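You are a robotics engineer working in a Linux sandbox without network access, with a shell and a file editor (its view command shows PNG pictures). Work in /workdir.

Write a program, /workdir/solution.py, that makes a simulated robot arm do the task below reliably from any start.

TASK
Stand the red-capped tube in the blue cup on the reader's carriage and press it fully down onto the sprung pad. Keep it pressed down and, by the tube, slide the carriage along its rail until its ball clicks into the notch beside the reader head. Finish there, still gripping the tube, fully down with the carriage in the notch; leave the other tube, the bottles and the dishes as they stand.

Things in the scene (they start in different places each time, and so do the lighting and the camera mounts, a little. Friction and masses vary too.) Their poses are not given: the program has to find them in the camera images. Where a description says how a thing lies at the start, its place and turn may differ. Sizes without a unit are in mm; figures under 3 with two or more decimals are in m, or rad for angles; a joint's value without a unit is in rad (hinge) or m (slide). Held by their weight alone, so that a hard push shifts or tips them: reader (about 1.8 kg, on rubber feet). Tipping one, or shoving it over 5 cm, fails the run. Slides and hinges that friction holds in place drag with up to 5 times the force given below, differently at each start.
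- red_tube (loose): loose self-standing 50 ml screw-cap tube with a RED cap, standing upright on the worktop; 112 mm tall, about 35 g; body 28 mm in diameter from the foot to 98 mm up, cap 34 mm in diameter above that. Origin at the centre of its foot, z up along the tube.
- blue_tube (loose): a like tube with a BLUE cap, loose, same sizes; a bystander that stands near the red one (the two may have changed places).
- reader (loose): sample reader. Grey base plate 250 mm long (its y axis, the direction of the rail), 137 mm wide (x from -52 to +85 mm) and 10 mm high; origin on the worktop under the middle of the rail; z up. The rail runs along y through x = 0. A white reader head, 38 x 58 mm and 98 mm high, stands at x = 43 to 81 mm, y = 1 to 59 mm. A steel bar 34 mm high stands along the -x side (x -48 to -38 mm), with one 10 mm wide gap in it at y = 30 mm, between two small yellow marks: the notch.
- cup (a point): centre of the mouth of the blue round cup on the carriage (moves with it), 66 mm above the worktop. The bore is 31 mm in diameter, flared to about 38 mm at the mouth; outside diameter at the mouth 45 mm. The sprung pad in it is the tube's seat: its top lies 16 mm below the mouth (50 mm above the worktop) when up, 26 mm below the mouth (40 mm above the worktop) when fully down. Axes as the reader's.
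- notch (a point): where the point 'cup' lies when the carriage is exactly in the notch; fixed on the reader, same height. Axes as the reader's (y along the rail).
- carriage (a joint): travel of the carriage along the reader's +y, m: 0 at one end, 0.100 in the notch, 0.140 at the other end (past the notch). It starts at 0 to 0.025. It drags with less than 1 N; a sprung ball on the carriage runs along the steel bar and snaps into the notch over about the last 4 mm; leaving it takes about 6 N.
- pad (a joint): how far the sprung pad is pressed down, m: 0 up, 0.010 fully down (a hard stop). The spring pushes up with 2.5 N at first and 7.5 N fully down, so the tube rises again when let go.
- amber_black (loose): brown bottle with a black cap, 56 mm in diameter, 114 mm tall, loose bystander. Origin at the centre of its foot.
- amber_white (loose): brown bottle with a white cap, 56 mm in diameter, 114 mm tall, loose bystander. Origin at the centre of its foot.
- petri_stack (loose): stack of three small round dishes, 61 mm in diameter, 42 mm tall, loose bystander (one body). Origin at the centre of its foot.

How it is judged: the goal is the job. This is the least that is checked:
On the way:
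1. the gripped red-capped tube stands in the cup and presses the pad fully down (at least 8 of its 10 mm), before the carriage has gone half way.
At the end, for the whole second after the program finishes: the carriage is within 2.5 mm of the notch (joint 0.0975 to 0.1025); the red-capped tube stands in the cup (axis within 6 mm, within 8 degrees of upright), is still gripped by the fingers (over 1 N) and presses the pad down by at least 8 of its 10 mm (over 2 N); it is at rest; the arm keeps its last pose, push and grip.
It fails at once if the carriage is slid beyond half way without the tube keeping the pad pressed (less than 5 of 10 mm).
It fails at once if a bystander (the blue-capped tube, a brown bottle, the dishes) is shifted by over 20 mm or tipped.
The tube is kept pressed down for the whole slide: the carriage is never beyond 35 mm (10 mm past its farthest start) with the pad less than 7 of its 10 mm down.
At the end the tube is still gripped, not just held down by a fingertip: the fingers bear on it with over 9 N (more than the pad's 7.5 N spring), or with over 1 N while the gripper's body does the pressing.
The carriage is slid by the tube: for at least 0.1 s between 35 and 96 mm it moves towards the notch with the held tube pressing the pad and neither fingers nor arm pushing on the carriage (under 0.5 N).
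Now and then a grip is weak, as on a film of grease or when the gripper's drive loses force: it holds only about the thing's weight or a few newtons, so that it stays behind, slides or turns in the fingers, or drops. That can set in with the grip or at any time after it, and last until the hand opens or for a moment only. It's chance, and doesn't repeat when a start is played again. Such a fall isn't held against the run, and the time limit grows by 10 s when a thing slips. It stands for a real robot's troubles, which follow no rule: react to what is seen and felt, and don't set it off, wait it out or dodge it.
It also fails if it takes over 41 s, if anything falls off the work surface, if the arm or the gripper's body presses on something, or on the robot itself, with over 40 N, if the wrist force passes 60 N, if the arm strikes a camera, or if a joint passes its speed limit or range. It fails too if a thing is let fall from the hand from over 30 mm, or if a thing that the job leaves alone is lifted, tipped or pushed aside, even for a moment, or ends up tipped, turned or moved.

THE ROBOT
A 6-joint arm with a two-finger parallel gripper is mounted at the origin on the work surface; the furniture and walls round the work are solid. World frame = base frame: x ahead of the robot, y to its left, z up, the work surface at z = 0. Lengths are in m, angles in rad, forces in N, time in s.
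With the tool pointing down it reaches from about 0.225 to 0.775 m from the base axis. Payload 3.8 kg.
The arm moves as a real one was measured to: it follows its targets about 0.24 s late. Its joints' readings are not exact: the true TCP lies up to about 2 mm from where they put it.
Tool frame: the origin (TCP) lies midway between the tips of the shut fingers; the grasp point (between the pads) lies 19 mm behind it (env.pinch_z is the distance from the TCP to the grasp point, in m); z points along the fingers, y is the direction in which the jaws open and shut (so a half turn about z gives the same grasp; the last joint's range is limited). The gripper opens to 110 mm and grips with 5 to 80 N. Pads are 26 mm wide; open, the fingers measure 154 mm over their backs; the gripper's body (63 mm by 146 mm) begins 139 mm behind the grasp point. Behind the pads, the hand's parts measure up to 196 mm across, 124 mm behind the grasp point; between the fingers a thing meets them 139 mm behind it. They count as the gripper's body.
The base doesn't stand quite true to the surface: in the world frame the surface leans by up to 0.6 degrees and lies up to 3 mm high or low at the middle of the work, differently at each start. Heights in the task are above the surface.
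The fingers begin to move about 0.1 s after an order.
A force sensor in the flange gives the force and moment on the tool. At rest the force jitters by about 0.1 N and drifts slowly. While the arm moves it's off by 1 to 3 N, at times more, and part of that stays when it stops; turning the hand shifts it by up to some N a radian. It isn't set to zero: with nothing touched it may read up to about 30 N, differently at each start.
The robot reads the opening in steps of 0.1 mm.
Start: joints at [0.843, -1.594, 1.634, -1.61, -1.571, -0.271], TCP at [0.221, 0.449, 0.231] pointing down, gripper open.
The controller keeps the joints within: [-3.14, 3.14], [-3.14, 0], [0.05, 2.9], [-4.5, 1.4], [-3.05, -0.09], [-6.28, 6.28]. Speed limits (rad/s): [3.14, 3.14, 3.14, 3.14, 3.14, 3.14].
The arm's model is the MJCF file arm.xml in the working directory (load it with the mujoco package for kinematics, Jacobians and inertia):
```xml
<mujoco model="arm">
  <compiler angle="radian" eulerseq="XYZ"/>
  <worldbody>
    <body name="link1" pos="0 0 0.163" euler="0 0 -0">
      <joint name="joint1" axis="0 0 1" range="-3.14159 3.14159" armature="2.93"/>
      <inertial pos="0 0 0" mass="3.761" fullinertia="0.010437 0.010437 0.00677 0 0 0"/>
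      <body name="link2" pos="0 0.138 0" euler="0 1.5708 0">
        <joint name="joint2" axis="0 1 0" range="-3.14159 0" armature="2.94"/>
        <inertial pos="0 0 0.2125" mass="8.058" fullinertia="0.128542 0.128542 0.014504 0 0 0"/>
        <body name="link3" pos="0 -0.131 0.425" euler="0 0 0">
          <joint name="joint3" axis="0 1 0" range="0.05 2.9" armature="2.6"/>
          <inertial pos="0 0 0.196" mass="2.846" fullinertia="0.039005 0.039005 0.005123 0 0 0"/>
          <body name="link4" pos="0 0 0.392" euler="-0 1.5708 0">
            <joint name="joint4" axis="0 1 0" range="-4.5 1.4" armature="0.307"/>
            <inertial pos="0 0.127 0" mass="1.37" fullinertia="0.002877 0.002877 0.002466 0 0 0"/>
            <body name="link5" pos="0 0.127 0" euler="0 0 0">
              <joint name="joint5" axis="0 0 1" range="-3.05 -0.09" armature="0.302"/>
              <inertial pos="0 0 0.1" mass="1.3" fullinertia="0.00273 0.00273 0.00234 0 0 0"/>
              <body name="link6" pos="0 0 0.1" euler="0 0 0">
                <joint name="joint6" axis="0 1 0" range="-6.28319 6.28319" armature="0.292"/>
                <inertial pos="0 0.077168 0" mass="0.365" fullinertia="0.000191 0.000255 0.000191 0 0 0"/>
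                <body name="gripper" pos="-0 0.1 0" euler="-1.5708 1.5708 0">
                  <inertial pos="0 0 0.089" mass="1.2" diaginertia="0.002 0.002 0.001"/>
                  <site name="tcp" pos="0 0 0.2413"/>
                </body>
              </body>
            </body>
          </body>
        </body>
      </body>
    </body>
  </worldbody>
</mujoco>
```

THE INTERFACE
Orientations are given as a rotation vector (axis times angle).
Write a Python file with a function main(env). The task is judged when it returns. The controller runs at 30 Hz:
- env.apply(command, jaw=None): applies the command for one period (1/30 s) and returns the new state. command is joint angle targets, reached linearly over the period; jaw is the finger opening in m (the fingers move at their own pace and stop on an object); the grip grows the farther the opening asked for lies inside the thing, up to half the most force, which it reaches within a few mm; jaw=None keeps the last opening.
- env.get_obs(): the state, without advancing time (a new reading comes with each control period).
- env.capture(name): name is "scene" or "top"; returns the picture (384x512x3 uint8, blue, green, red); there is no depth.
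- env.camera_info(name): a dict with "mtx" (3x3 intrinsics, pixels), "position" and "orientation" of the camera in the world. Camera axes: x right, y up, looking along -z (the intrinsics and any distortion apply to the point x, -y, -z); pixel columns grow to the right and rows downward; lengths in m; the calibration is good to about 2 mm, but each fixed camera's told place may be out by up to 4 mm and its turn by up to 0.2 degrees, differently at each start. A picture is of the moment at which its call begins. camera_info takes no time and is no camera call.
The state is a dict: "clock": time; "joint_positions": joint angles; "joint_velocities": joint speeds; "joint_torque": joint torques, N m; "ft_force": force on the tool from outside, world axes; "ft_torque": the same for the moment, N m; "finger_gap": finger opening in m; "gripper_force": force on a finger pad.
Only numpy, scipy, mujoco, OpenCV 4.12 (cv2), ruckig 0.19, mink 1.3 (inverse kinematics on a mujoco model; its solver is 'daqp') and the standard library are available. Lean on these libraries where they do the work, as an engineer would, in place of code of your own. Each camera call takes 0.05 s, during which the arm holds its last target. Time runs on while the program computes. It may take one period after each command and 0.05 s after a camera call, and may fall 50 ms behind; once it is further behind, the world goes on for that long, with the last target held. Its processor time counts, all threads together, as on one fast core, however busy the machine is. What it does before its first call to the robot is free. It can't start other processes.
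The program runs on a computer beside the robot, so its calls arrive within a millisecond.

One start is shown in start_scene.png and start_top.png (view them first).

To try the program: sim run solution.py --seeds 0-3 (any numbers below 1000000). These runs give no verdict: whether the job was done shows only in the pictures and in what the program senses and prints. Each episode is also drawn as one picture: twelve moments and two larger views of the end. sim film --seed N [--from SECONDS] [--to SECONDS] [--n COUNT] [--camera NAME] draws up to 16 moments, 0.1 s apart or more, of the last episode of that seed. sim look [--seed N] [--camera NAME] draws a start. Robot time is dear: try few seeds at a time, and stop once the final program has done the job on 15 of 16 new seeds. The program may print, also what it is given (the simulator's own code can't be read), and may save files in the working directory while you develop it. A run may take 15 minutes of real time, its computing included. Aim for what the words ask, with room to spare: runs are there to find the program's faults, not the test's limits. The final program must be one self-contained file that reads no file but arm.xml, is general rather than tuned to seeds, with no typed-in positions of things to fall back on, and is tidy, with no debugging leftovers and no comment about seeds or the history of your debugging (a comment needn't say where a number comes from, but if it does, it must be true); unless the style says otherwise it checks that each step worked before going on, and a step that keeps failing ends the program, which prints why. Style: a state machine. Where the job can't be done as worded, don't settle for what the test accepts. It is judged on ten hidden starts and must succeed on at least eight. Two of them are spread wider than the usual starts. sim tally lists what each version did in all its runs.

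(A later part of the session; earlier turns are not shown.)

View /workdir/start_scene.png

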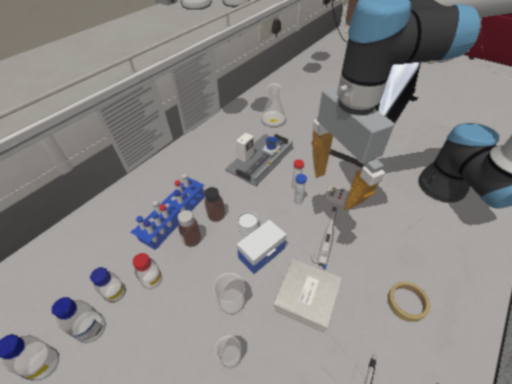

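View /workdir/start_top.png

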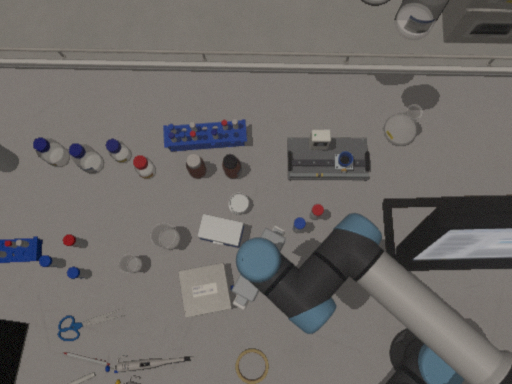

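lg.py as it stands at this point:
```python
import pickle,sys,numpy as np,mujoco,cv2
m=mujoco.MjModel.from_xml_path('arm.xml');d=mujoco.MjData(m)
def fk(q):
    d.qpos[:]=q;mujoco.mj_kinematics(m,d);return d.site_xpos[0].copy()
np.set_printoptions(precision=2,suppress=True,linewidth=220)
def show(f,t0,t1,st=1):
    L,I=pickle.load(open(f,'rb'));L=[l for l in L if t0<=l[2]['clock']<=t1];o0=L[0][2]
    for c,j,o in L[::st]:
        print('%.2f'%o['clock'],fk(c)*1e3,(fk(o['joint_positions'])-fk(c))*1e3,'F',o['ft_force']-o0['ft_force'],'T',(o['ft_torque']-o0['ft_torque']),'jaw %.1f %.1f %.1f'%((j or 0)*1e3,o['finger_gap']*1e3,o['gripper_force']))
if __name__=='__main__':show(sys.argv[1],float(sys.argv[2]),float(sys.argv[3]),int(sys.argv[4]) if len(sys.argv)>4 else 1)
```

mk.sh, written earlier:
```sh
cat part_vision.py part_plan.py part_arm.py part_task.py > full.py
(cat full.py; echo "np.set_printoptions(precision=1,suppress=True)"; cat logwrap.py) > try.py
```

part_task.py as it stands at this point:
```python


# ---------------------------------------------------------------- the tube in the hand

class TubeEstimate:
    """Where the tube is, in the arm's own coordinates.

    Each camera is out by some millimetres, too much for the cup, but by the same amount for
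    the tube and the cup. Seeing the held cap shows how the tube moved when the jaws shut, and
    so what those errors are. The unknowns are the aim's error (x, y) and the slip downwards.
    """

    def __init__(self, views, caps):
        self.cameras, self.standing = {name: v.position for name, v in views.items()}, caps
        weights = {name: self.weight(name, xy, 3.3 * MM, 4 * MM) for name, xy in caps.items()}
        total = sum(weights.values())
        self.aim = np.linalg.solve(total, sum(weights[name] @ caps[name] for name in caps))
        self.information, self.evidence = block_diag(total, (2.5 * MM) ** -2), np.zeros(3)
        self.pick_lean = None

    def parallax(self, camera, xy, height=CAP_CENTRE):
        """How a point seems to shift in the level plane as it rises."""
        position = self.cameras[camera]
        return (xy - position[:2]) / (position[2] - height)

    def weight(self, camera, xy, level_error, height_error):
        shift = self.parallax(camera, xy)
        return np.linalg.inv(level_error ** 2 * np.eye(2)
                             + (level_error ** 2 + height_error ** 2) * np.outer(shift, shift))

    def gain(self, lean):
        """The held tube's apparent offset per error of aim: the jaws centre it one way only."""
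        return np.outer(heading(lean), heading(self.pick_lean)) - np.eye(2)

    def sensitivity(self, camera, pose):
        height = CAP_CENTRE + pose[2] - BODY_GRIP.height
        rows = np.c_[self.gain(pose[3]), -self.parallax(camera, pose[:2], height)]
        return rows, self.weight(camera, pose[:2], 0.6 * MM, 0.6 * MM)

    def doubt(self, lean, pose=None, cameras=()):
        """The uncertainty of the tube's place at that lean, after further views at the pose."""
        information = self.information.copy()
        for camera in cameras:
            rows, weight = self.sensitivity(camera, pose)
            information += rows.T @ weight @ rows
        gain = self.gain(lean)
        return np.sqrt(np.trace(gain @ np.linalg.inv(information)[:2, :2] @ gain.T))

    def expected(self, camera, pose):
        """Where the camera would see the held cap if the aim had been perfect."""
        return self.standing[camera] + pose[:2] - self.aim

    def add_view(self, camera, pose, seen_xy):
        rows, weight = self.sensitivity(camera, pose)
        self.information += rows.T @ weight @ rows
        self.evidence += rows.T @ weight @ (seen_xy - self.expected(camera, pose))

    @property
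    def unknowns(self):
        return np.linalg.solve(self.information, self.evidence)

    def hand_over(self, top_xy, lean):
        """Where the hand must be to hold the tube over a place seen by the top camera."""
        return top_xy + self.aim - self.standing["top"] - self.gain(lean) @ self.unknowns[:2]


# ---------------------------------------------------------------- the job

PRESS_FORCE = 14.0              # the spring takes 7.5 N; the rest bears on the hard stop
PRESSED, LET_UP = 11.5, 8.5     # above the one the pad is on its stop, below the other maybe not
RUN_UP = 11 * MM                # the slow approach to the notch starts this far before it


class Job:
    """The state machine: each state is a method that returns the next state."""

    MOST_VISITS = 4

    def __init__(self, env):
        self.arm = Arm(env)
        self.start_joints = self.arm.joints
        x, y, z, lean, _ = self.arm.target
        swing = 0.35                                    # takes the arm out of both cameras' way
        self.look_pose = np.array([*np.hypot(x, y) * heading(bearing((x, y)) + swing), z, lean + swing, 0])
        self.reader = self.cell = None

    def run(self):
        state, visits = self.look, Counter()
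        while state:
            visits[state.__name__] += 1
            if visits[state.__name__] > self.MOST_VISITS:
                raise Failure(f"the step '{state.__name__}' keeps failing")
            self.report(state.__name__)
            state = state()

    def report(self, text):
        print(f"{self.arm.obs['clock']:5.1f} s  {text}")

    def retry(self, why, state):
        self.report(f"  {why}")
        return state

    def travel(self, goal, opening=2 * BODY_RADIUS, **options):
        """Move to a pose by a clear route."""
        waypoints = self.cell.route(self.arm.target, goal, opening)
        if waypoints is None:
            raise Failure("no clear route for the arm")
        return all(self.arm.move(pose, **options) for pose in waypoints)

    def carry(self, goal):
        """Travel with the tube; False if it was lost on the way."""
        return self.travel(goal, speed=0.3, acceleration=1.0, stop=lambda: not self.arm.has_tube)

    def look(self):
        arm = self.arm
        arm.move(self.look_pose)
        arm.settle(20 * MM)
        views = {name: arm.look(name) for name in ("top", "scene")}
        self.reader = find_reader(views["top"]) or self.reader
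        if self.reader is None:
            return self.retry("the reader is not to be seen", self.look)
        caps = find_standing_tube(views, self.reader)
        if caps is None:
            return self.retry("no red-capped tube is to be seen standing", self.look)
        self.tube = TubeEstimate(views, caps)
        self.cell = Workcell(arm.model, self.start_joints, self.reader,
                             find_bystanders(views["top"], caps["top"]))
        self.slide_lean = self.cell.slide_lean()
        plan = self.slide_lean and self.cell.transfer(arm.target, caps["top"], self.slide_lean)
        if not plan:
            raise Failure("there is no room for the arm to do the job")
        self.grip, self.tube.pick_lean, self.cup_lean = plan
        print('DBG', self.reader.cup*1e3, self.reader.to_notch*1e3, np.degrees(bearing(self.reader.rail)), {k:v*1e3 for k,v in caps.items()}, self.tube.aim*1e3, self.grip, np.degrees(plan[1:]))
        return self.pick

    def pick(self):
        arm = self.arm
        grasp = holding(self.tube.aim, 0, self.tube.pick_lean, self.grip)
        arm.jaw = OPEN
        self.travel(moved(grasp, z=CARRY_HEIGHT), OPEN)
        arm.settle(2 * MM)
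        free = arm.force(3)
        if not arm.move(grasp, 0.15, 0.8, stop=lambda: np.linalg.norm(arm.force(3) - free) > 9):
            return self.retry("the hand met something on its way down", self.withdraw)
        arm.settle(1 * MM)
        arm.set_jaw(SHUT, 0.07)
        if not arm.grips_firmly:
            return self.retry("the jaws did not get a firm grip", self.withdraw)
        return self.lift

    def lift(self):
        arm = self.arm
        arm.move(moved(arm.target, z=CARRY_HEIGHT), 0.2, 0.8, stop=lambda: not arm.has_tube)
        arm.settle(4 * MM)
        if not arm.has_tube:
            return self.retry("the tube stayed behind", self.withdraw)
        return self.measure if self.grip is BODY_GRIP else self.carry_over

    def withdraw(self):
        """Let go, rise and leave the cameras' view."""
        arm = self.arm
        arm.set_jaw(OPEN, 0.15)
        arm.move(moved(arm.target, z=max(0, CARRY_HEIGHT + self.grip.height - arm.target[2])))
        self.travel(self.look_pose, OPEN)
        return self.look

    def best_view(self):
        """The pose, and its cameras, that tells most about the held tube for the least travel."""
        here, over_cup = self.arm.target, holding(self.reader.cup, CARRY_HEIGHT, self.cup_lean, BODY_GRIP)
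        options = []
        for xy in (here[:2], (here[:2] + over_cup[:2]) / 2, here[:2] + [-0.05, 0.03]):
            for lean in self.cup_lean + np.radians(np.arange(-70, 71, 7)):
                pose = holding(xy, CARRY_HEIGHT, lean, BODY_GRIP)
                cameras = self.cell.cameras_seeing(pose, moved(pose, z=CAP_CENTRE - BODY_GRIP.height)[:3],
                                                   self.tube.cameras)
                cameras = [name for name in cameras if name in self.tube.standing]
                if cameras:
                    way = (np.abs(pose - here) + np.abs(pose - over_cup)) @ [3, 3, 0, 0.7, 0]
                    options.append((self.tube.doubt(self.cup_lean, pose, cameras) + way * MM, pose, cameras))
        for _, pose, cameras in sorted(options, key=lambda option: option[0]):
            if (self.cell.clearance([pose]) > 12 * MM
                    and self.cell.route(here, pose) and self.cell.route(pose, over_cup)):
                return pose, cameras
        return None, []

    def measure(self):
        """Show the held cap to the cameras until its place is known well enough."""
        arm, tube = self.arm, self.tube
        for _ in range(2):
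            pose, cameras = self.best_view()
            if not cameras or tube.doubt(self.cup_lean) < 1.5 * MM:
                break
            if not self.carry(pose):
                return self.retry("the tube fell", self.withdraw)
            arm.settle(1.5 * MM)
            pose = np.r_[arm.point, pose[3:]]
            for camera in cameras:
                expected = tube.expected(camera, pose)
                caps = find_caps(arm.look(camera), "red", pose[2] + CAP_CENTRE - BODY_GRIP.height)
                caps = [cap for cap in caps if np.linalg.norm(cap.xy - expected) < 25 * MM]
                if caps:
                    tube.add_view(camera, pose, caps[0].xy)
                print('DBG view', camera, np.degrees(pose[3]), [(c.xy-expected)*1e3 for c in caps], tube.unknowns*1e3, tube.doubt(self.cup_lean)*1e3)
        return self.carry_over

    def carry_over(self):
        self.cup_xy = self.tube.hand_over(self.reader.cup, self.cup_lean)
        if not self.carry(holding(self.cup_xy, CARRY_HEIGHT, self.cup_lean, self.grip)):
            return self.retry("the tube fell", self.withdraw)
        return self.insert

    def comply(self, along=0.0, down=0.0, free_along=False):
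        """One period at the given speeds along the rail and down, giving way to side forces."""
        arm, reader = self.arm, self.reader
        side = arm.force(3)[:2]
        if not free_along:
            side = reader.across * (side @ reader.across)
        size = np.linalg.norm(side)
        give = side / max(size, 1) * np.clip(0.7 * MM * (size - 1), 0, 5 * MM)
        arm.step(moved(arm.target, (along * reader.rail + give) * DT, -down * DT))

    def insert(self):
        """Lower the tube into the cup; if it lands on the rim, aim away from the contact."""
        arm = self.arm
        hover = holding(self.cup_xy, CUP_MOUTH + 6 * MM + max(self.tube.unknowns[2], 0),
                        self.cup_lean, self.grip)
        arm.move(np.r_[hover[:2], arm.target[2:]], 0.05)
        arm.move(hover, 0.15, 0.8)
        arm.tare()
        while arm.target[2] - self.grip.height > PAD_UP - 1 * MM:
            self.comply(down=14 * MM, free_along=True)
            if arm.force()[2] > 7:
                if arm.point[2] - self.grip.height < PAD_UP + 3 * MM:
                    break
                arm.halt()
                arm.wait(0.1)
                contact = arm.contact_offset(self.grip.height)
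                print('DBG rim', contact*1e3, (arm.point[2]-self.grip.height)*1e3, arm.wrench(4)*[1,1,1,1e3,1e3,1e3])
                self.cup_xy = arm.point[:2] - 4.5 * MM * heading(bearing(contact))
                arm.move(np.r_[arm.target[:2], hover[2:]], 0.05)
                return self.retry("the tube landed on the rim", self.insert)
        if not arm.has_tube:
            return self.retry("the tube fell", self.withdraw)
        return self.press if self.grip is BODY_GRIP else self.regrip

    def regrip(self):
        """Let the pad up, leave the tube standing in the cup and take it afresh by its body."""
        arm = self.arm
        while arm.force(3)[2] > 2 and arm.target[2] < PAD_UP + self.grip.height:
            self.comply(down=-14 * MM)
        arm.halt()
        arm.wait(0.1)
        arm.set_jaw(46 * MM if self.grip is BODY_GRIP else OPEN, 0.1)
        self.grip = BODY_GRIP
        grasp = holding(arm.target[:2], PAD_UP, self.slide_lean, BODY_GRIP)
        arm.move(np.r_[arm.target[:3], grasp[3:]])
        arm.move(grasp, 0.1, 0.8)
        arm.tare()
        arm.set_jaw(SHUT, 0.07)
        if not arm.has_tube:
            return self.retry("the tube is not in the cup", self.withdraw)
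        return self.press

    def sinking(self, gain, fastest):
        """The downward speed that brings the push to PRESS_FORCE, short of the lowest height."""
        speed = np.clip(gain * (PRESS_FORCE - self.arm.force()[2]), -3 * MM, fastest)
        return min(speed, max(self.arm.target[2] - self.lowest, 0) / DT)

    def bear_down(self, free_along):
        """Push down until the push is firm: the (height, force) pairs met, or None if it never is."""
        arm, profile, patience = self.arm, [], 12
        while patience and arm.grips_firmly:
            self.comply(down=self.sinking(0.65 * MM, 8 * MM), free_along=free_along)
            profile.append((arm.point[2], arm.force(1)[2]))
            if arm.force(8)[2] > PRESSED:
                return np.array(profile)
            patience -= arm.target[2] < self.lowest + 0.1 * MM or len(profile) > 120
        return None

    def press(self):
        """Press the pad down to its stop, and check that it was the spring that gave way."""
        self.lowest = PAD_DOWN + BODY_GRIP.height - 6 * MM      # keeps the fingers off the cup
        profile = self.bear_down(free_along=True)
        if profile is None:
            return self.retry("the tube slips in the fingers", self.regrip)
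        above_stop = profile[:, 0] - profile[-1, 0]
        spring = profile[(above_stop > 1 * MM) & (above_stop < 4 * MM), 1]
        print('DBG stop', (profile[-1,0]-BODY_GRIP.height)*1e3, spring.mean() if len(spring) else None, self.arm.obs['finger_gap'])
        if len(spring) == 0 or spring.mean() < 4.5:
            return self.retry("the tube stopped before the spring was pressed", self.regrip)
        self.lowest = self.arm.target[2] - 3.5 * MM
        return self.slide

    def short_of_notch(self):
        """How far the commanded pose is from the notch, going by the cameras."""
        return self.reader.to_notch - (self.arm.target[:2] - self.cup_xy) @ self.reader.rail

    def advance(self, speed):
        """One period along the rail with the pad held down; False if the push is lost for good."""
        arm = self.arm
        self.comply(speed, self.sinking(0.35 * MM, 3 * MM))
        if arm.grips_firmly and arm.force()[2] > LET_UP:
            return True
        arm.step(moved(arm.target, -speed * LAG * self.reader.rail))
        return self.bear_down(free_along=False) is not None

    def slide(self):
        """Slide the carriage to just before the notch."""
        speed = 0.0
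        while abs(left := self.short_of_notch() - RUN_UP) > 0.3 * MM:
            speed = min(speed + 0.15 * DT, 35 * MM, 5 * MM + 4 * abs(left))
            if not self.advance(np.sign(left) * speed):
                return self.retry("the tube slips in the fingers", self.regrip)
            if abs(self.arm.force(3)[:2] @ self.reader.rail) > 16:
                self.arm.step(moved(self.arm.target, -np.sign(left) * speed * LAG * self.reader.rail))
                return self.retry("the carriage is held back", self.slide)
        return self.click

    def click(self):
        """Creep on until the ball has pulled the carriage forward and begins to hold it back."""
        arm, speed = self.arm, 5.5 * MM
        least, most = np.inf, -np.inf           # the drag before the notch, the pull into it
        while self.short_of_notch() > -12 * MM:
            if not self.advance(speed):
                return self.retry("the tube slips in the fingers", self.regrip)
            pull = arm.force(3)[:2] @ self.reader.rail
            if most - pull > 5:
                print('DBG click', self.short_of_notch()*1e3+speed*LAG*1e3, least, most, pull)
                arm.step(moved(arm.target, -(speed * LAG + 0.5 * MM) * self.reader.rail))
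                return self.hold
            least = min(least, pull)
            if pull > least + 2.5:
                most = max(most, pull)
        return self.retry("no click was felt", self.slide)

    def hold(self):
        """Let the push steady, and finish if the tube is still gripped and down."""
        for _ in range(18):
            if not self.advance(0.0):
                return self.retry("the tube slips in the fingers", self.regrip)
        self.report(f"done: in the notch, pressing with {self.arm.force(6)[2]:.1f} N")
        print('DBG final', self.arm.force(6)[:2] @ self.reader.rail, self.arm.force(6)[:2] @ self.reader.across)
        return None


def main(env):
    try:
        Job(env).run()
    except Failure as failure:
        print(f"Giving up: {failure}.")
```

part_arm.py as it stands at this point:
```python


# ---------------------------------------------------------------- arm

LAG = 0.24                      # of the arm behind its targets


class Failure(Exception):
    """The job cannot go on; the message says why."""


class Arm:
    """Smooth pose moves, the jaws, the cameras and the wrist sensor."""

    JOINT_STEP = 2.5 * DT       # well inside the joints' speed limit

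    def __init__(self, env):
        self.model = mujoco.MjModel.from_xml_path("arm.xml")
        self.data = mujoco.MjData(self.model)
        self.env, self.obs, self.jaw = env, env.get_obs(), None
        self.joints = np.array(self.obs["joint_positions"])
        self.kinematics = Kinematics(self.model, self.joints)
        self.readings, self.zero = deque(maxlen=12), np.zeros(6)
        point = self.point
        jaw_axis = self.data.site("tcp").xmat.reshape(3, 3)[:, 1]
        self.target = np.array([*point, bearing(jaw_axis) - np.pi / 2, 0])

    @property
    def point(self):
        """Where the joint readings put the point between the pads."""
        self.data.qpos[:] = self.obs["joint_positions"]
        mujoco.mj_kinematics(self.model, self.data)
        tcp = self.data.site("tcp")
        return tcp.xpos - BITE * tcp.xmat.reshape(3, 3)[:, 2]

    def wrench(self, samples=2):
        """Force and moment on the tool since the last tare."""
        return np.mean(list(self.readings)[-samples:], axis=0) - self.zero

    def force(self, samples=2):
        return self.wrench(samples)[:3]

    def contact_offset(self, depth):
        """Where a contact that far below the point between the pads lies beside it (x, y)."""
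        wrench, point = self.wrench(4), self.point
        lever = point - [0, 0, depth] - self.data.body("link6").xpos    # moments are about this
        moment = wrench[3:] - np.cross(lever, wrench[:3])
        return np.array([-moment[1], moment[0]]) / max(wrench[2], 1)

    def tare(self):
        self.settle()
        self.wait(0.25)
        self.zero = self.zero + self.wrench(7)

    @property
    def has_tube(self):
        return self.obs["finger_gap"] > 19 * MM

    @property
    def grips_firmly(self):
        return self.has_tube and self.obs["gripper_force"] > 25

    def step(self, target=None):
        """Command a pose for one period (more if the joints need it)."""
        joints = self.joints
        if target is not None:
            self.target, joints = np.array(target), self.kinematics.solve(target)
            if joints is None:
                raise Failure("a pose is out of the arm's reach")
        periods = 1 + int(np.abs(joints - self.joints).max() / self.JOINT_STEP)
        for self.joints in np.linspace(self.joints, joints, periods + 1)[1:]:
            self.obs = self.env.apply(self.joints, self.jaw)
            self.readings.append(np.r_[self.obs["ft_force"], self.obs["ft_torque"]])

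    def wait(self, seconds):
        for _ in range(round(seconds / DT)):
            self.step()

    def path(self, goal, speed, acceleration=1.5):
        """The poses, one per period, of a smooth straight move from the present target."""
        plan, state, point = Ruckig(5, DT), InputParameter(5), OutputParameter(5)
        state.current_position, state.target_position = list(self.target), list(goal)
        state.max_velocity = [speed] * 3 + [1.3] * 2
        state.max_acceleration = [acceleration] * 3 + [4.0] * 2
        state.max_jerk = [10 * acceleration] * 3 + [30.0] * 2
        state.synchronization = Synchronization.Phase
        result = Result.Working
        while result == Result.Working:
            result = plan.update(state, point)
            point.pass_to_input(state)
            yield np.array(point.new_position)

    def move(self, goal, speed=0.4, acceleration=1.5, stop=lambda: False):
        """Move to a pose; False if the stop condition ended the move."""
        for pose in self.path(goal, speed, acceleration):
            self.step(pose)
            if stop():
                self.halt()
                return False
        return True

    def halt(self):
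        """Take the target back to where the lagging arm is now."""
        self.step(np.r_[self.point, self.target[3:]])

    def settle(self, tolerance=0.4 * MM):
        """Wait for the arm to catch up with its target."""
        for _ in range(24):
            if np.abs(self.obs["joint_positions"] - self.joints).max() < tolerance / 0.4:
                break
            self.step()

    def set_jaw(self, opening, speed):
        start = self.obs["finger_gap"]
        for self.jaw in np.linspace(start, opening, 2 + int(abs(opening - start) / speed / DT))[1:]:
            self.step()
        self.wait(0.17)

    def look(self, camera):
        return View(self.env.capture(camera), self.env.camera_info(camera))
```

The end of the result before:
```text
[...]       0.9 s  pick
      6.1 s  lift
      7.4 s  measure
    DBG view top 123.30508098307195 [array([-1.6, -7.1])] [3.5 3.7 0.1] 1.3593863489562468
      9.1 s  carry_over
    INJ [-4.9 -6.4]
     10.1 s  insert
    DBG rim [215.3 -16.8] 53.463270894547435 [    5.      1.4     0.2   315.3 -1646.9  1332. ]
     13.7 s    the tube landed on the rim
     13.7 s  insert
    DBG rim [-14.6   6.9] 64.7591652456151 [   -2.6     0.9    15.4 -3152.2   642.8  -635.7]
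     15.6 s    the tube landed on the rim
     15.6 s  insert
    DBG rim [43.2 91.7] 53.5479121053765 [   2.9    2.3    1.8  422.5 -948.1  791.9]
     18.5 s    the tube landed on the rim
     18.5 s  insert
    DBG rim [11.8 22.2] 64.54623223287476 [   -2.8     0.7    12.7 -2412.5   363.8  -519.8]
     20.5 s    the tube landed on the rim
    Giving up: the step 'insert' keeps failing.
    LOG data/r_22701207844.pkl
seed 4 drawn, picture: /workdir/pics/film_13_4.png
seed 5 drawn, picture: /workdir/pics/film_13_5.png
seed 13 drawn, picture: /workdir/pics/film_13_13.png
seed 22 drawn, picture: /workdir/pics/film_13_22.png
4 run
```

```bash
cd /workdir; python - <<'E'
from lg import *
for f,ts,inj in(('r_22712316123',[11.3],(7.7,-2)),('r_22706211993',[11.3],(7.6,-2.5)),('r_22701866820',[13.2,15.1],(1.5,7.9)),('r_22701207844',[15.6,20.5],'?')):
    L,I=pickle.load(open('data/%s.pkl'%f,'rb'));t=np.array([l[2]['clock'] for l in L]);W=np.array([np.r_[l[2]['ft_force'],l[2]['ft_torque']] for l in L]);C=np.array([fk(l[0]) for l in L])
    for T in ts:
        j=np.searchsorted(t,T);st=[i for i in range(j-70,j-14) if np.ptp(C[i-6:i+1],axis=0).max()<1e-7][-1];Z=W[st-6:st+1].mean(0)
        print(f,inj,'Fz',(W[j-22:j:2,2]-Z[2]).round(0))
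        k=st+np.argmax(W[st:j,2]);w=W[k-1:k+3].mean(0)-Z;p=fk(L[k][2]['joint_positions']);zt=d.site_xmat[0].reshape(3,3)[:,2];jw=d.site_xmat[0].reshape(3,3)[:,1]
        lever=p-.017*zt-[0,0,.057]-d.body('link6').xpos
        M=w[3:]-np.cross(lever,w[:3]);a=np.array([-M[1],M[0]])/w[2]
        F=w[:3]+jw*M[2]/np.cross(lever,jw)[2];M2=w[3:]-np.cross(lever,F)
        print('   plain',a*1e3,'with Tz',np.array([-M2[1],M2[0]])/w[2]*1e3,'dF',M[2]/np.cross(lever,jw)[2])
E
```

```text
r_22712316123 (7.7, -2) Fz [-0. -0. -0. -1.  6. 13. 15. 11.  8.  3. -0.]
   plain [ 27.8  -21.88] with Tz [ 15.05 -23.03] dF -0.6452790338965659
r_22706211993 (7.6, -2.5) Fz [ 0.  0.  0.  0.  5. 13. 19. 16. 11.  7.  0.]
   plain [17.96  8.29] with Tz [8.22 5.77] dF -0.6017649968606337
r_22701866820 (1.5, 7.9) Fz [ 0.  0.  0.  3. 12. 19. 17. 12.  8.  1. -0.]
   plain [-1.64  5.83] with Tz [-1.25  5.87] dF 0.02456228223347395
r_22701866820 (1.5, 7.9) Fz [-1. -0. -1. -1. -1. 10. 17. 14.  8.  4. -1.]
   plain [-0.09 14.81] with Tz [ 5.88 15.45] dF 0.3168833604785877
r_22701207844 ? Fz [ 0.  0. -0.  1.  5. 11. 17. 14. 11.  8.  2.]
   plain [-14.62   6.91] with Tz [-10.15   7.33] dF 0.24186072514279178
r_22701207844 ? Fz [ 0.  1.  1.  1.  6. 12. 13. 10.  8.  4.  0.]
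   plain [11.85 22.21] with Tz [ 2.62 21.36] dF -0.40955515240074664
```

```bash
cd /workdir; python - <<'E'
s=open('/workdir/part_task.py').read()
i=s.index("        while arm.target[2] - self.grip.height > PAD_UP - 1 * MM:");j=s.index("    def regrip")
s=s[:i]+'''        deadline = arm.obs["clock"] + 5
        while (foot := arm.point[2] - self.grip.height) > PAD_UP + 2 * MM:
            force = arm.force()
            side = np.linalg.norm(force[:2])
            if force[2] > max(7, 1.7 * side) or arm.obs["clock"] > deadline:
                if foot < PAD_UP + 7 * MM:
                    break
                return self.off_the_rim
            self.comply(down=14 * MM * np.clip(1.4 - max(side, force[2]) / 5, 0, 1), free_along=True)
        if not arm.has_tube:
            return self.retry("the tube fell", self.withdraw)
        return self.press if self.grip is BODY_GRIP else self.regrip

    def off_the_rim(self):
        """Feel on which side the tube rests on the cup's rim, rise, and aim away from that side."""
        arm = self.arm
        arm.step(np.r_[arm.target[:2], arm.point[2] - 1 * MM, arm.target[3:]])
        arm.wait(0.65)
        contact = arm.contact_offset(self.grip.height)
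        print('DBG rim', contact*1e3, (arm.point[2]-self.grip.height)*1e3, arm.force(8))
        self.cup_xy = arm.target[:2] - 4.5 * MM * heading(bearing(contact))
        arm.move(moved(arm.target, z=8 * MM), 0.05)
        return self.insert

'''+s[j:]
s=s.replace('''        """Lower the tube into the cup; if it lands on the rim, aim away from the contact."""''','''        """Lower the tube into the cup, letting the flare guide it."""''')
s=s.replace("np.clip(0.7 * MM * (size - 1), 0, 5 * MM)","np.clip(0.6 * MM * (size - 1), 0, 5 * MM)")
s=s.replace("MOST_VISITS = 4","MOST_VISITS = 5")
open('/workdir/part_task.py','w').write(s)
s=open('/workdir/part_arm.py').read()
s=s.replace('''        wrench, point = self.wrench(4), self.point
        lever = point - [0, 0, depth] - self.data.body("link6").xpos    # moments are about this
        moment = wrench[3:] - np.cross(lever, wrench[:3])
        return np.array([-moment[1], moment[0]]) / max(wrench[2], 1)
''','''        force, moment = np.split(self.wrench(8), 2)
        lever = self.point - [0, 0, depth] - self.data.body("link6").xpos   # moments are about this
        # The moment about the vertical tells the force along the jaws better than its own reading.
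        sideways = np.cross([0, 0, 1], lever)
        force += sideways * (moment[2] - force @ sideways) / (sideways @ sideways + 0.05 ** 2)
        left_over = moment - np.cross(lever, force)
        return np.array([-left_over[1], left_over[0]]) / max(force[2], 1)
''')
open('/workdir/part_arm.py','w').write(s)
E
sh mk.sh; cat try.py inj_rim.py > try_rim.py; sim run try_rim.py --seeds 13,22,25
```

```text
seed 13: ran (28.11 s, 0.39 s of it while the program computed)
  peaks (forces smoothed over 0.04 s; joint_speed as a share of its limit): {'wrist_N': 18.85, 'joint_speed': 0.75}
  printed:
      0.0 s  look
    DBG [494.2 189.4] 98.20783001886747 81.05263051035857 {'top': array([393.7, 281.7]), 'scene': array([389.5, 279.8])} [391.6 280.8] Grip(height=0.057, tilt=np.float64(0.7853981633974483)) [206.1  96.1]
      0.9 s  pick
      6.2 s  lift
      7.5 s  measure
    DBG view top 124.05263051035855 [array([-0.5, -5. ])] [1.9 2.5 0.1] 1.2515347386616487
      9.5 s  carry_over
    INJ [1.5 7.9]
     10.5 s  insert
     12.7 s  off_the_rim
    DBG rim [-2.3 11.4] 65.03227711629822 [-3.  -0.2 12.8]
     13.7 s  insert
     15.3 s  off_the_rim
    DBG rim [ 5.1 17.2] 64.87218992605007 [ 1.1 -0.1  9.2]
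     16.3 s  insert
     19.0 s  press
    DBG stop 39.12420475158036 6.918556445208259 0.025619999999999997
     21.3 s  slide
     24.1 s  click
    DBG click 1.2826319997874933 -4.031357861452451 0.9237242388164155 -4.552395849103761
     26.2 s  hold
     26.8 s  done: in the notch, pressing with 13.9 N
    DBG final -2.0675133275194426 -0.07909978806148611
    LOG data/r_22820349017.pkl
seed 22: stopped at 41.00 s: out of time (41.0 s, 0.8 s of it while the program computed)
  peaks (forces smoothed over 0.04 s; joint_speed as a share of its limit): {'wrist_N': 15.01, 'joint_speed': 0.63}
  printed:
      0.0 s  look
    DBG [526.9 215. ] 88.82262820045887 80.30508098307193 {'top': array([350.5, 233.3]), 'scene': array([345.4, 237.9])} [348.6 233.9] Grip(height=0.057, tilt=np.float64(0.7853981633974483)) [185.3  95.3]
      0.9 s  pick
      6.1 s    the jaws did not get a firm grip
      6.1 s  withdraw
      9.1 s  look
    DBG [526.8 215. ] 88.82408183881029 80.32559717267978 {'top': array([350.4, 232.7]), 'scene': array([345.4, 237.3])} [348.6 233.2] Grip(height=0.057, tilt=np.float64(0.7853981633974483)) [185.3  95.3]
      9.3 s  pick
     14.5 s    the jaws did not get a firm grip
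     14.5 s  withdraw
     17.6 s  look
    DBG [526.9 215.1] 88.70902807588503 80.3096015442047 {'top': array([350.2, 232.2]), 'scene': array([345.2, 236.8])} [348.4 232.7] Grip(height=0.057, tilt=np.float64(0.7853981633974483)) [185.3  95.3]
     17.7 s  pick
     22.9 s  lift
     24.2 s  measure
    DBG view top 123.3096015442047 [array([-1.6, -7.5])] [3.5 4.1 0. ] 1.3594748449894718
     25.9 s  carry_over
    INJ [-2.3  7.7]
     26.9 s  insert
     29.1 s  off_the_rim
    DBG rim [-6.4 20.4] 64.8809475550498 [-1.  -0.8 10.5]
     30.1 s  insert
     31.6 s  off_the_rim
    DBG rim [ 0.9 38.7] 64.38967970207524 [-2.  -2.4 10.4]
     32.6 s  insert
     35.1 s  press
    DBG stop 39.002921204221046 7.10296078099073 0.02422
     37.4 s  slide
     39.9 s  click
    LOG data/r_22836983154.pkl
seed 25: ran (25.22 s, 0.53 s of it while the program computed)
  peaks (forces smoothed over 0.04 s; joint_speed as a share of its limit): {'wrist_N': 15.24, 'joint_speed': 0.4}
  printed:
      0.0 s  look
    DBG [530.8 251.3] 99.46643074360048 93.9340938061532 {'top': array([405. , 303.2]), 'scene': array([401.5, 301.9])} [403.3 302.5] Grip(height=0.057, tilt=np.float64(0.7853981633974483)) [ 38.9 108.9]
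      0.9 s  pick
      5.3 s  lift
      6.5 s  measure
    DBG view top 129.9340938061532 [array([-9.6,  1.6])] [5.3 2.9 0.6] 0.8869378989205681
      8.7 s  carry_over
    INJ [-7.4  3.1]
      9.6 s  insert
     11.6 s  off_the_rim
    DBG rim [-23.8  35.8] 69.13847338040291 [-0.1 -1.2  9.2]
     12.6 s  insert
     16.0 s  press
    DBG stop 42.917488992516596 7.805226372705487 0.024359999999999996
     17.9 s  slide
     20.7 s  click
    DBG click -1.7808251701899054 -4.142201852618917 0.8472000349930895 -4.284306136684897
     23.3 s  hold
     23.9 s  done: in the notch, pressing with 14.0 N
    DBG final -2.157942475205939 0.20229592782131114
    LOG data/r_22837468055.pkl
seed 13 drawn, picture: /workdir/pics/film_16_13.png
seed 22 drawn, picture: /workdir/pics/film_16_22.png
seed 25 drawn, picture: /workdir/pics/film_16_25.png
3 run
```

```bash
cd /workdir; python lg.py data/r_22836983154.pkl 5.7 6.5 | awk '{print $1,$(NF-2),$(NF-1),$NF}' | paste -sd'|';python lg.py data/r_22836983154.pkl 14.1 14.9 | awk '{print $1,$(NF-2),$(NF-1),$NF}' | paste -sd'|'; python lg.py data/r_22836983154.pkl 22.5 23.2 | awk '{print $1,$(NF-2),$(NF-1),$NF}' | paste -sd'|'
```

```text
5.72 25.1 34.0 0.0|5.76 22.9 31.8 0.0|5.79 20.7 29.5 0.0|5.83 18.4 27.3 4.1|5.86 16.2 25.6 40.2|5.89 14.0 25.6 40.0|5.92 14.0 25.6 40.0|5.96 14.0 25.6 40.0|5.99 14.0 25.6 40.0|6.03 14.0 25.2 22.1|6.06 14.0 26.9 6.7|6.09 31.4 27.3 4.2|6.12 35.9 27.4 3.7|6.16 40.4 27.4 3.6|6.19 45.0 29.4 0.0|6.22 49.5 32.6 0.0|6.26 54.0 36.4 0.0|6.29 54.0 40.6 0.0|6.33 54.0 44.9 0.0|6.36 54.0 49.4 0.0|6.39 54.0 51.8 0.0|6.42 54.0 52.9 0.0|6.46 54.0 53.5 0.0|6.49 54.0 53.8 0.0
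14.11 29.6 38.4 0.0|14.14 27.3 36.3 0.0|14.18 25.1 34.0 0.0|14.21 22.9 31.8 0.1|14.24 20.7 29.5 0.0|14.28 18.4 27.3 4.1|14.31 16.2 25.3 25.1|14.34 14.0 24.4 40.0|14.38 14.0 24.2 40.0|14.41 14.0 24.2 40.0|14.44 14.0 24.2 40.0|14.47 14.0 25.2 22.1|14.51 14.0 26.5 9.1|14.54 31.0 26.9 7.2|14.57 35.6 26.9 6.8|14.61 40.2 26.9 6.6|14.64 44.8 29.0 0.0|14.68 49.4 32.2 0.0|14.71 54.0 36.1 0.0|14.74 54.0 40.5 0.0|14.78 54.0 44.8 0.0|14.81 54.0 49.4 0.0|14.84 54.0 51.7 0.0|14.88 54.0 52.9 0.0
22.52 27.3 36.3 0.0|22.56 25.1 34.0 0.0|22.59 22.9 31.8 0.0|22.62 20.7 29.5 0.0|22.66 18.4 27.3 4.1|22.69 16.2 25.3 25.0|22.73 14.0 24.2 40.0|22.76 14.0 24.2 40.0|22.79 14.0 24.2 40.0|22.82 14.0 24.2 40.0|22.86 14.0 24.2 40.0|22.89 14.0 24.2 40.0|22.93 14.0 24.2 40.0|22.96 14.0 24.2 40.0|22.99 14.0 24.2 40.0|23.02 14.0 24.2 40.0|23.06 14.0 24.2 40.0|23.09 14.0 24.2 40.0|23.12 14.0 24.2 40.0|23.16 14.0 24.2 40.0|23.19 14.0 24.2 40.0
```

```bash
cd /workdir; python - <<'E'
s=open('/workdir/part_task.py').read()
i=s.index("        arm.settle(1 * MM)\n");j=s.index("    def withdraw")
s=s[:i]+'''        return self.grasp

    def grasp(self):
        arm = self.arm
        arm.settle(1 * MM)
        arm.set_jaw(SHUT, 0.07)
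        if not arm.has_tube:
            return self.retry("the jaws shut on nothing", self.withdraw)
        if not arm.grips_firmly:
            arm.set_jaw(44 * MM, 0.1)
            return self.retry("the grip is weak", self.grasp)
        return self.lift

    def lift(self):
        arm = self.arm
        arm.move(moved(arm.target, z=CARRY_HEIGHT), 0.2, 0.8, stop=lambda: not arm.grips_firmly)
        arm.settle(4 * MM)
        if not arm.has_tube:
            return self.retry("the tube stayed behind", self.withdraw)
        if not arm.grips_firmly:
            return self.retry("the grip has weakened", self.set_down)
        return self.measure if self.grip is BODY_GRIP else self.carry_over

    def set_down(self):
        """Stand the tube where it came from, and open the jaws for a fresh grip."""
        arm = self.arm
        grasp = holding(self.tube.aim, 0, self.tube.pick_lean, self.grip)
        arm.move(moved(grasp, z=min(14 * MM, arm.target[2] - grasp[2])), 0.15, 0.8)
        arm.tare()
        arm.move(grasp, 0.02, stop=lambda: arm.force()[2] > 6)
        arm.settle()
        arm.set_jaw(OPEN, 0.06)
        arm.move(grasp, 0.05)
        return self.grasp

'''+s[j:]
s=s.replace('''    so what those errors are. The unknowns are the aim's error (x, y) and the slip downwards.
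''','''    so what those errors are. The unknowns are the aim's error (x, y), the slip downwards and
    the error of the joint readings along the jaws.
''')
s=s.replace('''block_diag(total, (2.5 * MM) ** -2), np.zeros(3)''','''block_diag(total, (2.5 * MM) ** -2, MM ** -2), np.zeros(4)''')
s=s.replace('''        """The held tube's apparent offset per error of aim: the jaws centre it one way only."""
        return np.outer(heading(lean), heading(self.pick_lean)) - np.eye(2)
''','''        """How the unknowns displace the held tube; the jaws centre it in one direction only."""
        centring = np.outer(heading(lean), heading(self.pick_lean)) - np.eye(2)
        return np.c_[centring, np.zeros(2), heading(lean + np.pi / 2)]
''')
s=s.replace('''        rows = np.c_[self.gain(pose[3]), -self.parallax(camera, pose[:2], height)]
''','''        rows = self.gain(pose[3])
        rows[:, 2] = -self.parallax(camera, pose[:2], height)
''')
s=s.replace("np.linalg.inv(information)[:2, :2] @ gain.T","np.linalg.inv(information) @ gain.T").replace("self.gain(lean) @ self.unknowns[:2]","self.gain(lean) @ self.unknowns")
s=s.replace('''            pose, cameras = self.best_view()
            if not cameras or tube.doubt(self.cup_lean) < 1.5 * MM:
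                break
''','''            if tube.doubt(self.cup_lean) < 1.6 * MM:
                break
            pose, cameras = self.best_view()
            if not cameras:
                break
''')
open('/workdir/part_task.py','w').write(s)
E
cat > summ.py <<'E'
# first contact during the insertion, from the wrist moment
from lg import *
for f in sys.argv[1:]:
    L,I=pickle.load(open(f,'rb'));W=np.array([np.r_[l[2]['ft_force'],l[2]['ft_torque']] for l in L]);C=np.array([fk(l[0]) for l in L]);G=np.array([[l[2]['finger_gap']*1e3,l[2]['gripper_force']] for l in L]);t=np.array([l[2]['clock'] for l in L])
    vz=np.diff(C[:,2])*30e3;k=[i for i in range(20,len(vz)-5) if np.all(abs(vz[i:i+4]+14)<.05) and abs(vz[i-1])<.05]
    s=''
    for i in k[:2]:
        Z=W[i-6:i].mean(0);j=next((j for j in range(i,len(L)) if np.linalg.norm(W[j,3:]-Z[3:])>.12),None)
        if j: s+=' contact after %.1f mm F %s |'%((C[i,2]-fk(L[j][2]['joint_positions'])[2])*1e3,(W[j+1:j+5].mean(0)-Z)[:3].round(1))
    held=np.array([l[1] is not None and l[1]<.0145 for l in L]);ch=[(round(t[i],1),round(G[i,0],1),round(G[i,1])) for i in range(8,len(L)) if held[i-6:i+1].all() and abs(G[i,0]-G[i-1,0])>.25]
    print(f[-10:],s,'gap changes',ch[:8])
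E
sh mk.sh; sim run try.py --seeds 6-10,12,20,68 > out.txt; grep -v "drawn" out.txt | cut -c1-230; python summ.py $(grep LOG out.txt | awk '{print $2}')
```

```text
seed 6: ran (20.23 s, 0.32 s of it while the program computed)
  peaks (forces smoothed over 0.04 s; joint_speed as a share of its limit): {'wrist_N': 18.11, 'joint_speed': 0.34}
  printed:
      0.0 s  look
    DBG [465.7 327.6] 75.49148035643826 90.40852245715693 {'top': array([354.7, 320. ]), 'scene': array([357.4, 316.3])} [355.6 319.3] Grip(height=0.057, tilt=np.float64(0.7853981633974483)) [105.4 105.4]
      0.9 s  pick
      4.0 s  grasp
      5.1 s  lift
      6.3 s  measure
    DBG view top 133.40852245715692 [array([-0.7, -0.9])] [-0.1  0.9 -0.6  0.4] 1.360472752388293
      7.6 s  carry_over
      8.5 s  insert
     11.5 s  press
    DBG stop 38.8895219389891 6.311522280046493 0.025619999999999997
     14.0 s  slide
     16.1 s  click
    DBG click 0.6061225417426495 -3.1716980941794133 1.8659830197744292 -3.2196685190496277
     18.3 s  hold
     18.9 s  done: in the notch, pressing with 13.6 N
    DBG final -0.8338129403456482 0.3158857588894861
    LOG data/r_22933033305.pkl
seed 7: ran (20.37 s, 0.25 s of it while the program computed)
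  peaks (forces smoothed over 0.04 s; joint_speed as a share of its limit): {'wrist_N': 18.16, 'joint_speed': 0.33}
  printed:
      0.0 s  look
    DBG [480.2 196.3] 93.06968215503893 76.32478289181344 {'top': array([302.6, 334.7]), 'scene': array([298.1, 335.2])} [300.5 334.4] Grip(height=0.057, tilt=np.float64(0.7853981633974483)) [91.3 91.3]
      0.9 s  pick
      3.8 s  grasp
      4.9 s  lift
      6.1 s  measure
    DBG view top 63.324782891813435 [array([-1.4, -0.2])] [ 1.2 -0.5 -0.2 -0.1] 1.2206283550840917
      7.3 s  carry_over
      8.4 s  insert
     11.5 s  press
    DBG stop 39.34439106269747 6.82863512053222 0.025619999999999997
     13.6 s  slide
     16.3 s  click
    DBG click 0.8318786478697641 -4.014081241100506 0.948899171006106 -4.0555211175688815
     18.5 s  hold
     19.1 s  done: in the notch, pressing with 13.4 N
    DBG final -1.4288941510114228 0.05340143659590434
    LOG data/r_22928843819.pkl
seed 8: ran (20.16 s, 0.24 s of it while the program computed)
  peaks (forces smoothed over 0.04 s; joint_speed as a share of its limit): {'wrist_N': 17.4, 'joint_speed': 0.44}
  printed:
      0.0 s  look
    DBG [560.1 209.5] 78.33677961651044 97.03953420942084 {'top': array([420.7, 341.7]), 'scene': array([425.9, 340.8])} [422.8 342. ] Grip(height=0.057, tilt=np.float64(0.7853981633974483)) [102. 112.]
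      0.9 s  pick
      4.0 s  grasp
      5.1 s  lift
      6.3 s  measure
    DBG view top 126.03953420942084 [array([-0.5, -0.4])] [ 0.2  0.5 -0.4  0.2] 0.9952663928728261
      7.6 s  carry_over
      8.3 s  insert
     11.4 s  press
    DBG stop 39.30668039790824 6.888956830272384 0.025619999999999997
     13.6 s  slide
     15.9 s  click
    DBG click -0.5989626786289828 -4.692927608804885 0.5272357050686773 -4.812267650158692
     18.3 s  hold
     18.9 s  done: in the notch, pressing with 13.8 N
    DBG final -2.321435179589428 0.2991748555395566
    LOG data/r_22931438220.pkl
seed 9: ran (19.74 s, 0.39 s of it while the program computed)
  peaks (forces smoothed over 0.04 s; joint_speed as a share of its limit): {'wrist_N': 17.39, 'joint_speed': 0.39}
  printed:
      0.0 s  look
    DBG [485.1 197.8] 81.44589723334043 103.90577803191336 {'top': array([344.2, 351.4]), 'scene': array([335.2, 351.9])} [340.1 350.6] Grip(height=0.057, tilt=np.float64(0.7853981633974483)) [128.9 118.9]
      0.9 s  pick
      4.0 s  grasp
      5.1 s  lift
      6.3 s  measure
    DBG view top 132.90577803191334 [array([ 0.2, -0.6])] [ 0.1  0.2 -1.   0.1] 0.9165403878287682
      7.4 s  carry_over
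      8.1 s  insert
     11.2 s  press
    DBG stop 39.343949671711464 6.318112448931924 0.025619999999999997
     13.2 s  slide
     15.6 s  click
    DBG click 0.1901446011371135 -2.631987462761742 2.117807603504374 -3.024398158393854
     17.8 s  hold
     18.4 s  done: in the notch, pressing with 14.0 N
    DBG final -0.6963434355934031 0.061508816976436384
    LOG data/r_22928927911.pkl
seed 10: ran (21.28 s, 0.3 s of it while the program computed)
  peaks (forces smoothed over 0.04 s; joint_speed as a share of its limit): {'wrist_N': 16.44, 'joint_speed': 0.48}
  printed:
      0.0 s  look
    DBG [548.4 186.3] 88.38492141141923 82.6004376891413 {'top': array([447.2, 299.4]), 'scene': array([447.1, 297.2])} [446.9 298.8] Grip(height=0.057, tilt=np.float64(0.7853981633974483)) [57.6 97.6]
      0.9 s  pick
      4.2 s  grasp
      5.3 s  lift
      6.5 s  measure
    DBG view top 125.60043768914132 [array([-0.6, -1.2])] [-0.4  1.8 -0.2  0.4] 1.188439928233022
      8.3 s  carry_over
      9.2 s  insert
     12.3 s  press
    DBG stop 38.53495776966935 7.0552087372619186 0.025619999999999997
     14.6 s  slide
     17.1 s  click
    DBG click 0.13210651945473417 -4.224133536957667 0.7240632486273941 -4.58833792300533
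     19.4 s  hold
     20.0 s  done: in the notch, pressing with 13.5 N
    DBG final -2.6046481416037426 -0.37263242945302755
    LOG data/r_22963622192.pkl
seed 12: ran (23.84 s, 0.31 s of it while the program computed)
  peaks (forces smoothed over 0.04 s; joint_speed as a share of its limit): {'wrist_N': 22.17, 'joint_speed': 0.34}
  printed:
      0.0 s  look
    DBG [456.6 227.1] 91.53967593650795 62.87668751398724 {'top': array([414.9, 381.5]), 'scene': array([416.7, 374. ])} [414.8 379.5] Grip(height=0.057, tilt=np.float64(0.7853981633974483)) [77.9 77.9]
      0.9 s  pick
      4.0 s  grasp
      5.1 s  lift
      5.6 s    the grip has weakened
      5.6 s  set_down
      8.0 s  grasp
      8.9 s  lift
     10.1 s  measure
    DBG view top 63.87668751398723 [array([-0.9,  0.5])] [ 0.5 -0.5  0.1  0.2] 0.9403994627362183
    DBG view scene 63.87668751398723 [array([-4.5,  6.4])] [ 0.2 -0.2  5.3  0.1] 0.768817231610068
     11.1 s  carry_over
     12.1 s  insert
     15.5 s  press
    DBG stop 43.60228186472239 6.260738858561983 0.024499999999999997
     16.8 s  slide
     19.4 s  click
    DBG click -0.9990280990013916 -3.930478655507705 1.012535771220519 -4.153472332351843
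     21.9 s  hold
     22.5 s  done: in the notch, pressing with 13.5 N
    DBG final -2.2914294350832525 -0.6452389065847559
    LOG data/r_22977333569.pkl
seed 20: ran (21.66 s, 0.29 s of it while the program computed)
  peaks (forces smoothed over 0.04 s; joint_speed as a share of its limit): {'wrist_N': 18.2, 'joint_speed': 0.35}
  printed:
      0.0 s  look
    DBG [519.8 276.3] 91.8879262391235 74.40610474397322 {'top': array([395.4, 371.3]), 'scene': array([395.9, 369.5])} [395.4 370.8] Grip(height=0.105, tilt=np.float64(0.7853981633974483)) [79.4 89.4]
      0.9 s  pick
      4.0 s  grasp
      5.1 s  lift
      6.3 s  carry_over
      7.2 s  insert
     10.3 s  regrip
     13.1 s  press
    DBG stop 39.40772376155848 5.739722757509883 0.025619999999999997
     15.1 s  slide
     17.7 s  click
    DBG click 1.6042827667062367 -1.4415629939952201 4.037487409426598 -1.0937231247077777
     19.8 s  hold
     20.4 s  done: in the notch, pressing with 14.0 N
    DBG final 0.7863613199970639 0.4301582543879968
    LOG data/r_22970017064.pkl
seed 68: ran (24.02 s, 0.42 s of it while the program computed)
  peaks (forces smoothed over 0.04 s; joint_speed as a share of its limit): {'wrist_N': 16.05, 'joint_speed': 0.66}
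  printed:
      0.0 s  look
    DBG [544.4 353.7] 74.88657944022125 115.91771730835454 {'top': array([466. , 290.7]), 'scene': array([461.4, 283.8])} [463.  288.4] Grip(height=0.105, tilt=np.float64(0.7853981633974483)) [170.9 130.9]
      0.9 s  pick
      4.7 s  grasp
      5.8 s  lift
      7.1 s  carry_over
      8.1 s  insert
     11.3 s  regrip
     14.1 s  press
     14.1 s    the tube slips in the fingers
     14.1 s  regrip
     15.6 s  press
    DBG stop 39.17830349088238 6.146247241379187 0.024499999999999997
     17.8 s  slide
     20.0 s  click
    DBG click 0.8198070314453085 -2.290900373319539 2.717388660429637 -2.8433812785413313
     22.1 s  hold
     22.7 s  done: in the notch, pressing with 13.6 N
    DBG final -1.1837272247552213 -0.17916832099966976
    LOG data/r_22980632400.pkl
8 run
033305.pkl  contact after 13.6 mm F [-1.1 -1.8  2.4] | gap changes []
843819.pkl  contact after 13.6 mm F [-0.4 -1.1  1.2] | gap changes []
438220.pkl  contact after 15.0 mm F [ 0.4 -1.2  1. ] | gap changes []
927911.pkl  contact after 12.2 mm F [ 0.5 -1.1  0.8] | gap changes []
622192.pkl  contact after 23.0 mm F [-0.5 -0.3  3. ] | gap changes []
333569.pkl  contact after 23.3 mm F [0.1 0.1 2.4] | gap changes [(np.float64(5.5), np.float64(24.8), 41), (np.float64(5.5), np.float64(26.2), 12), (np.float64(5.6), np.float64(27.3), 4), (np.float64(5.6), np.float64(27.6), 3), (np.float64(5.7), np.float64(25.5), 28), (np.float64(5.7), np.float64(24.5), 40), (np.float64(10.6), np.float64(24.9), 30), (np.float64(10.7), np.float64(26.6), 9)]
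017064.pkl  contact after 20.6 mm F [-0.  -0.3  2.3] | gap changes []
632400.pkl  contact after 8.0 mm F [-1.  -0.4  0.7] | gap changes []
```

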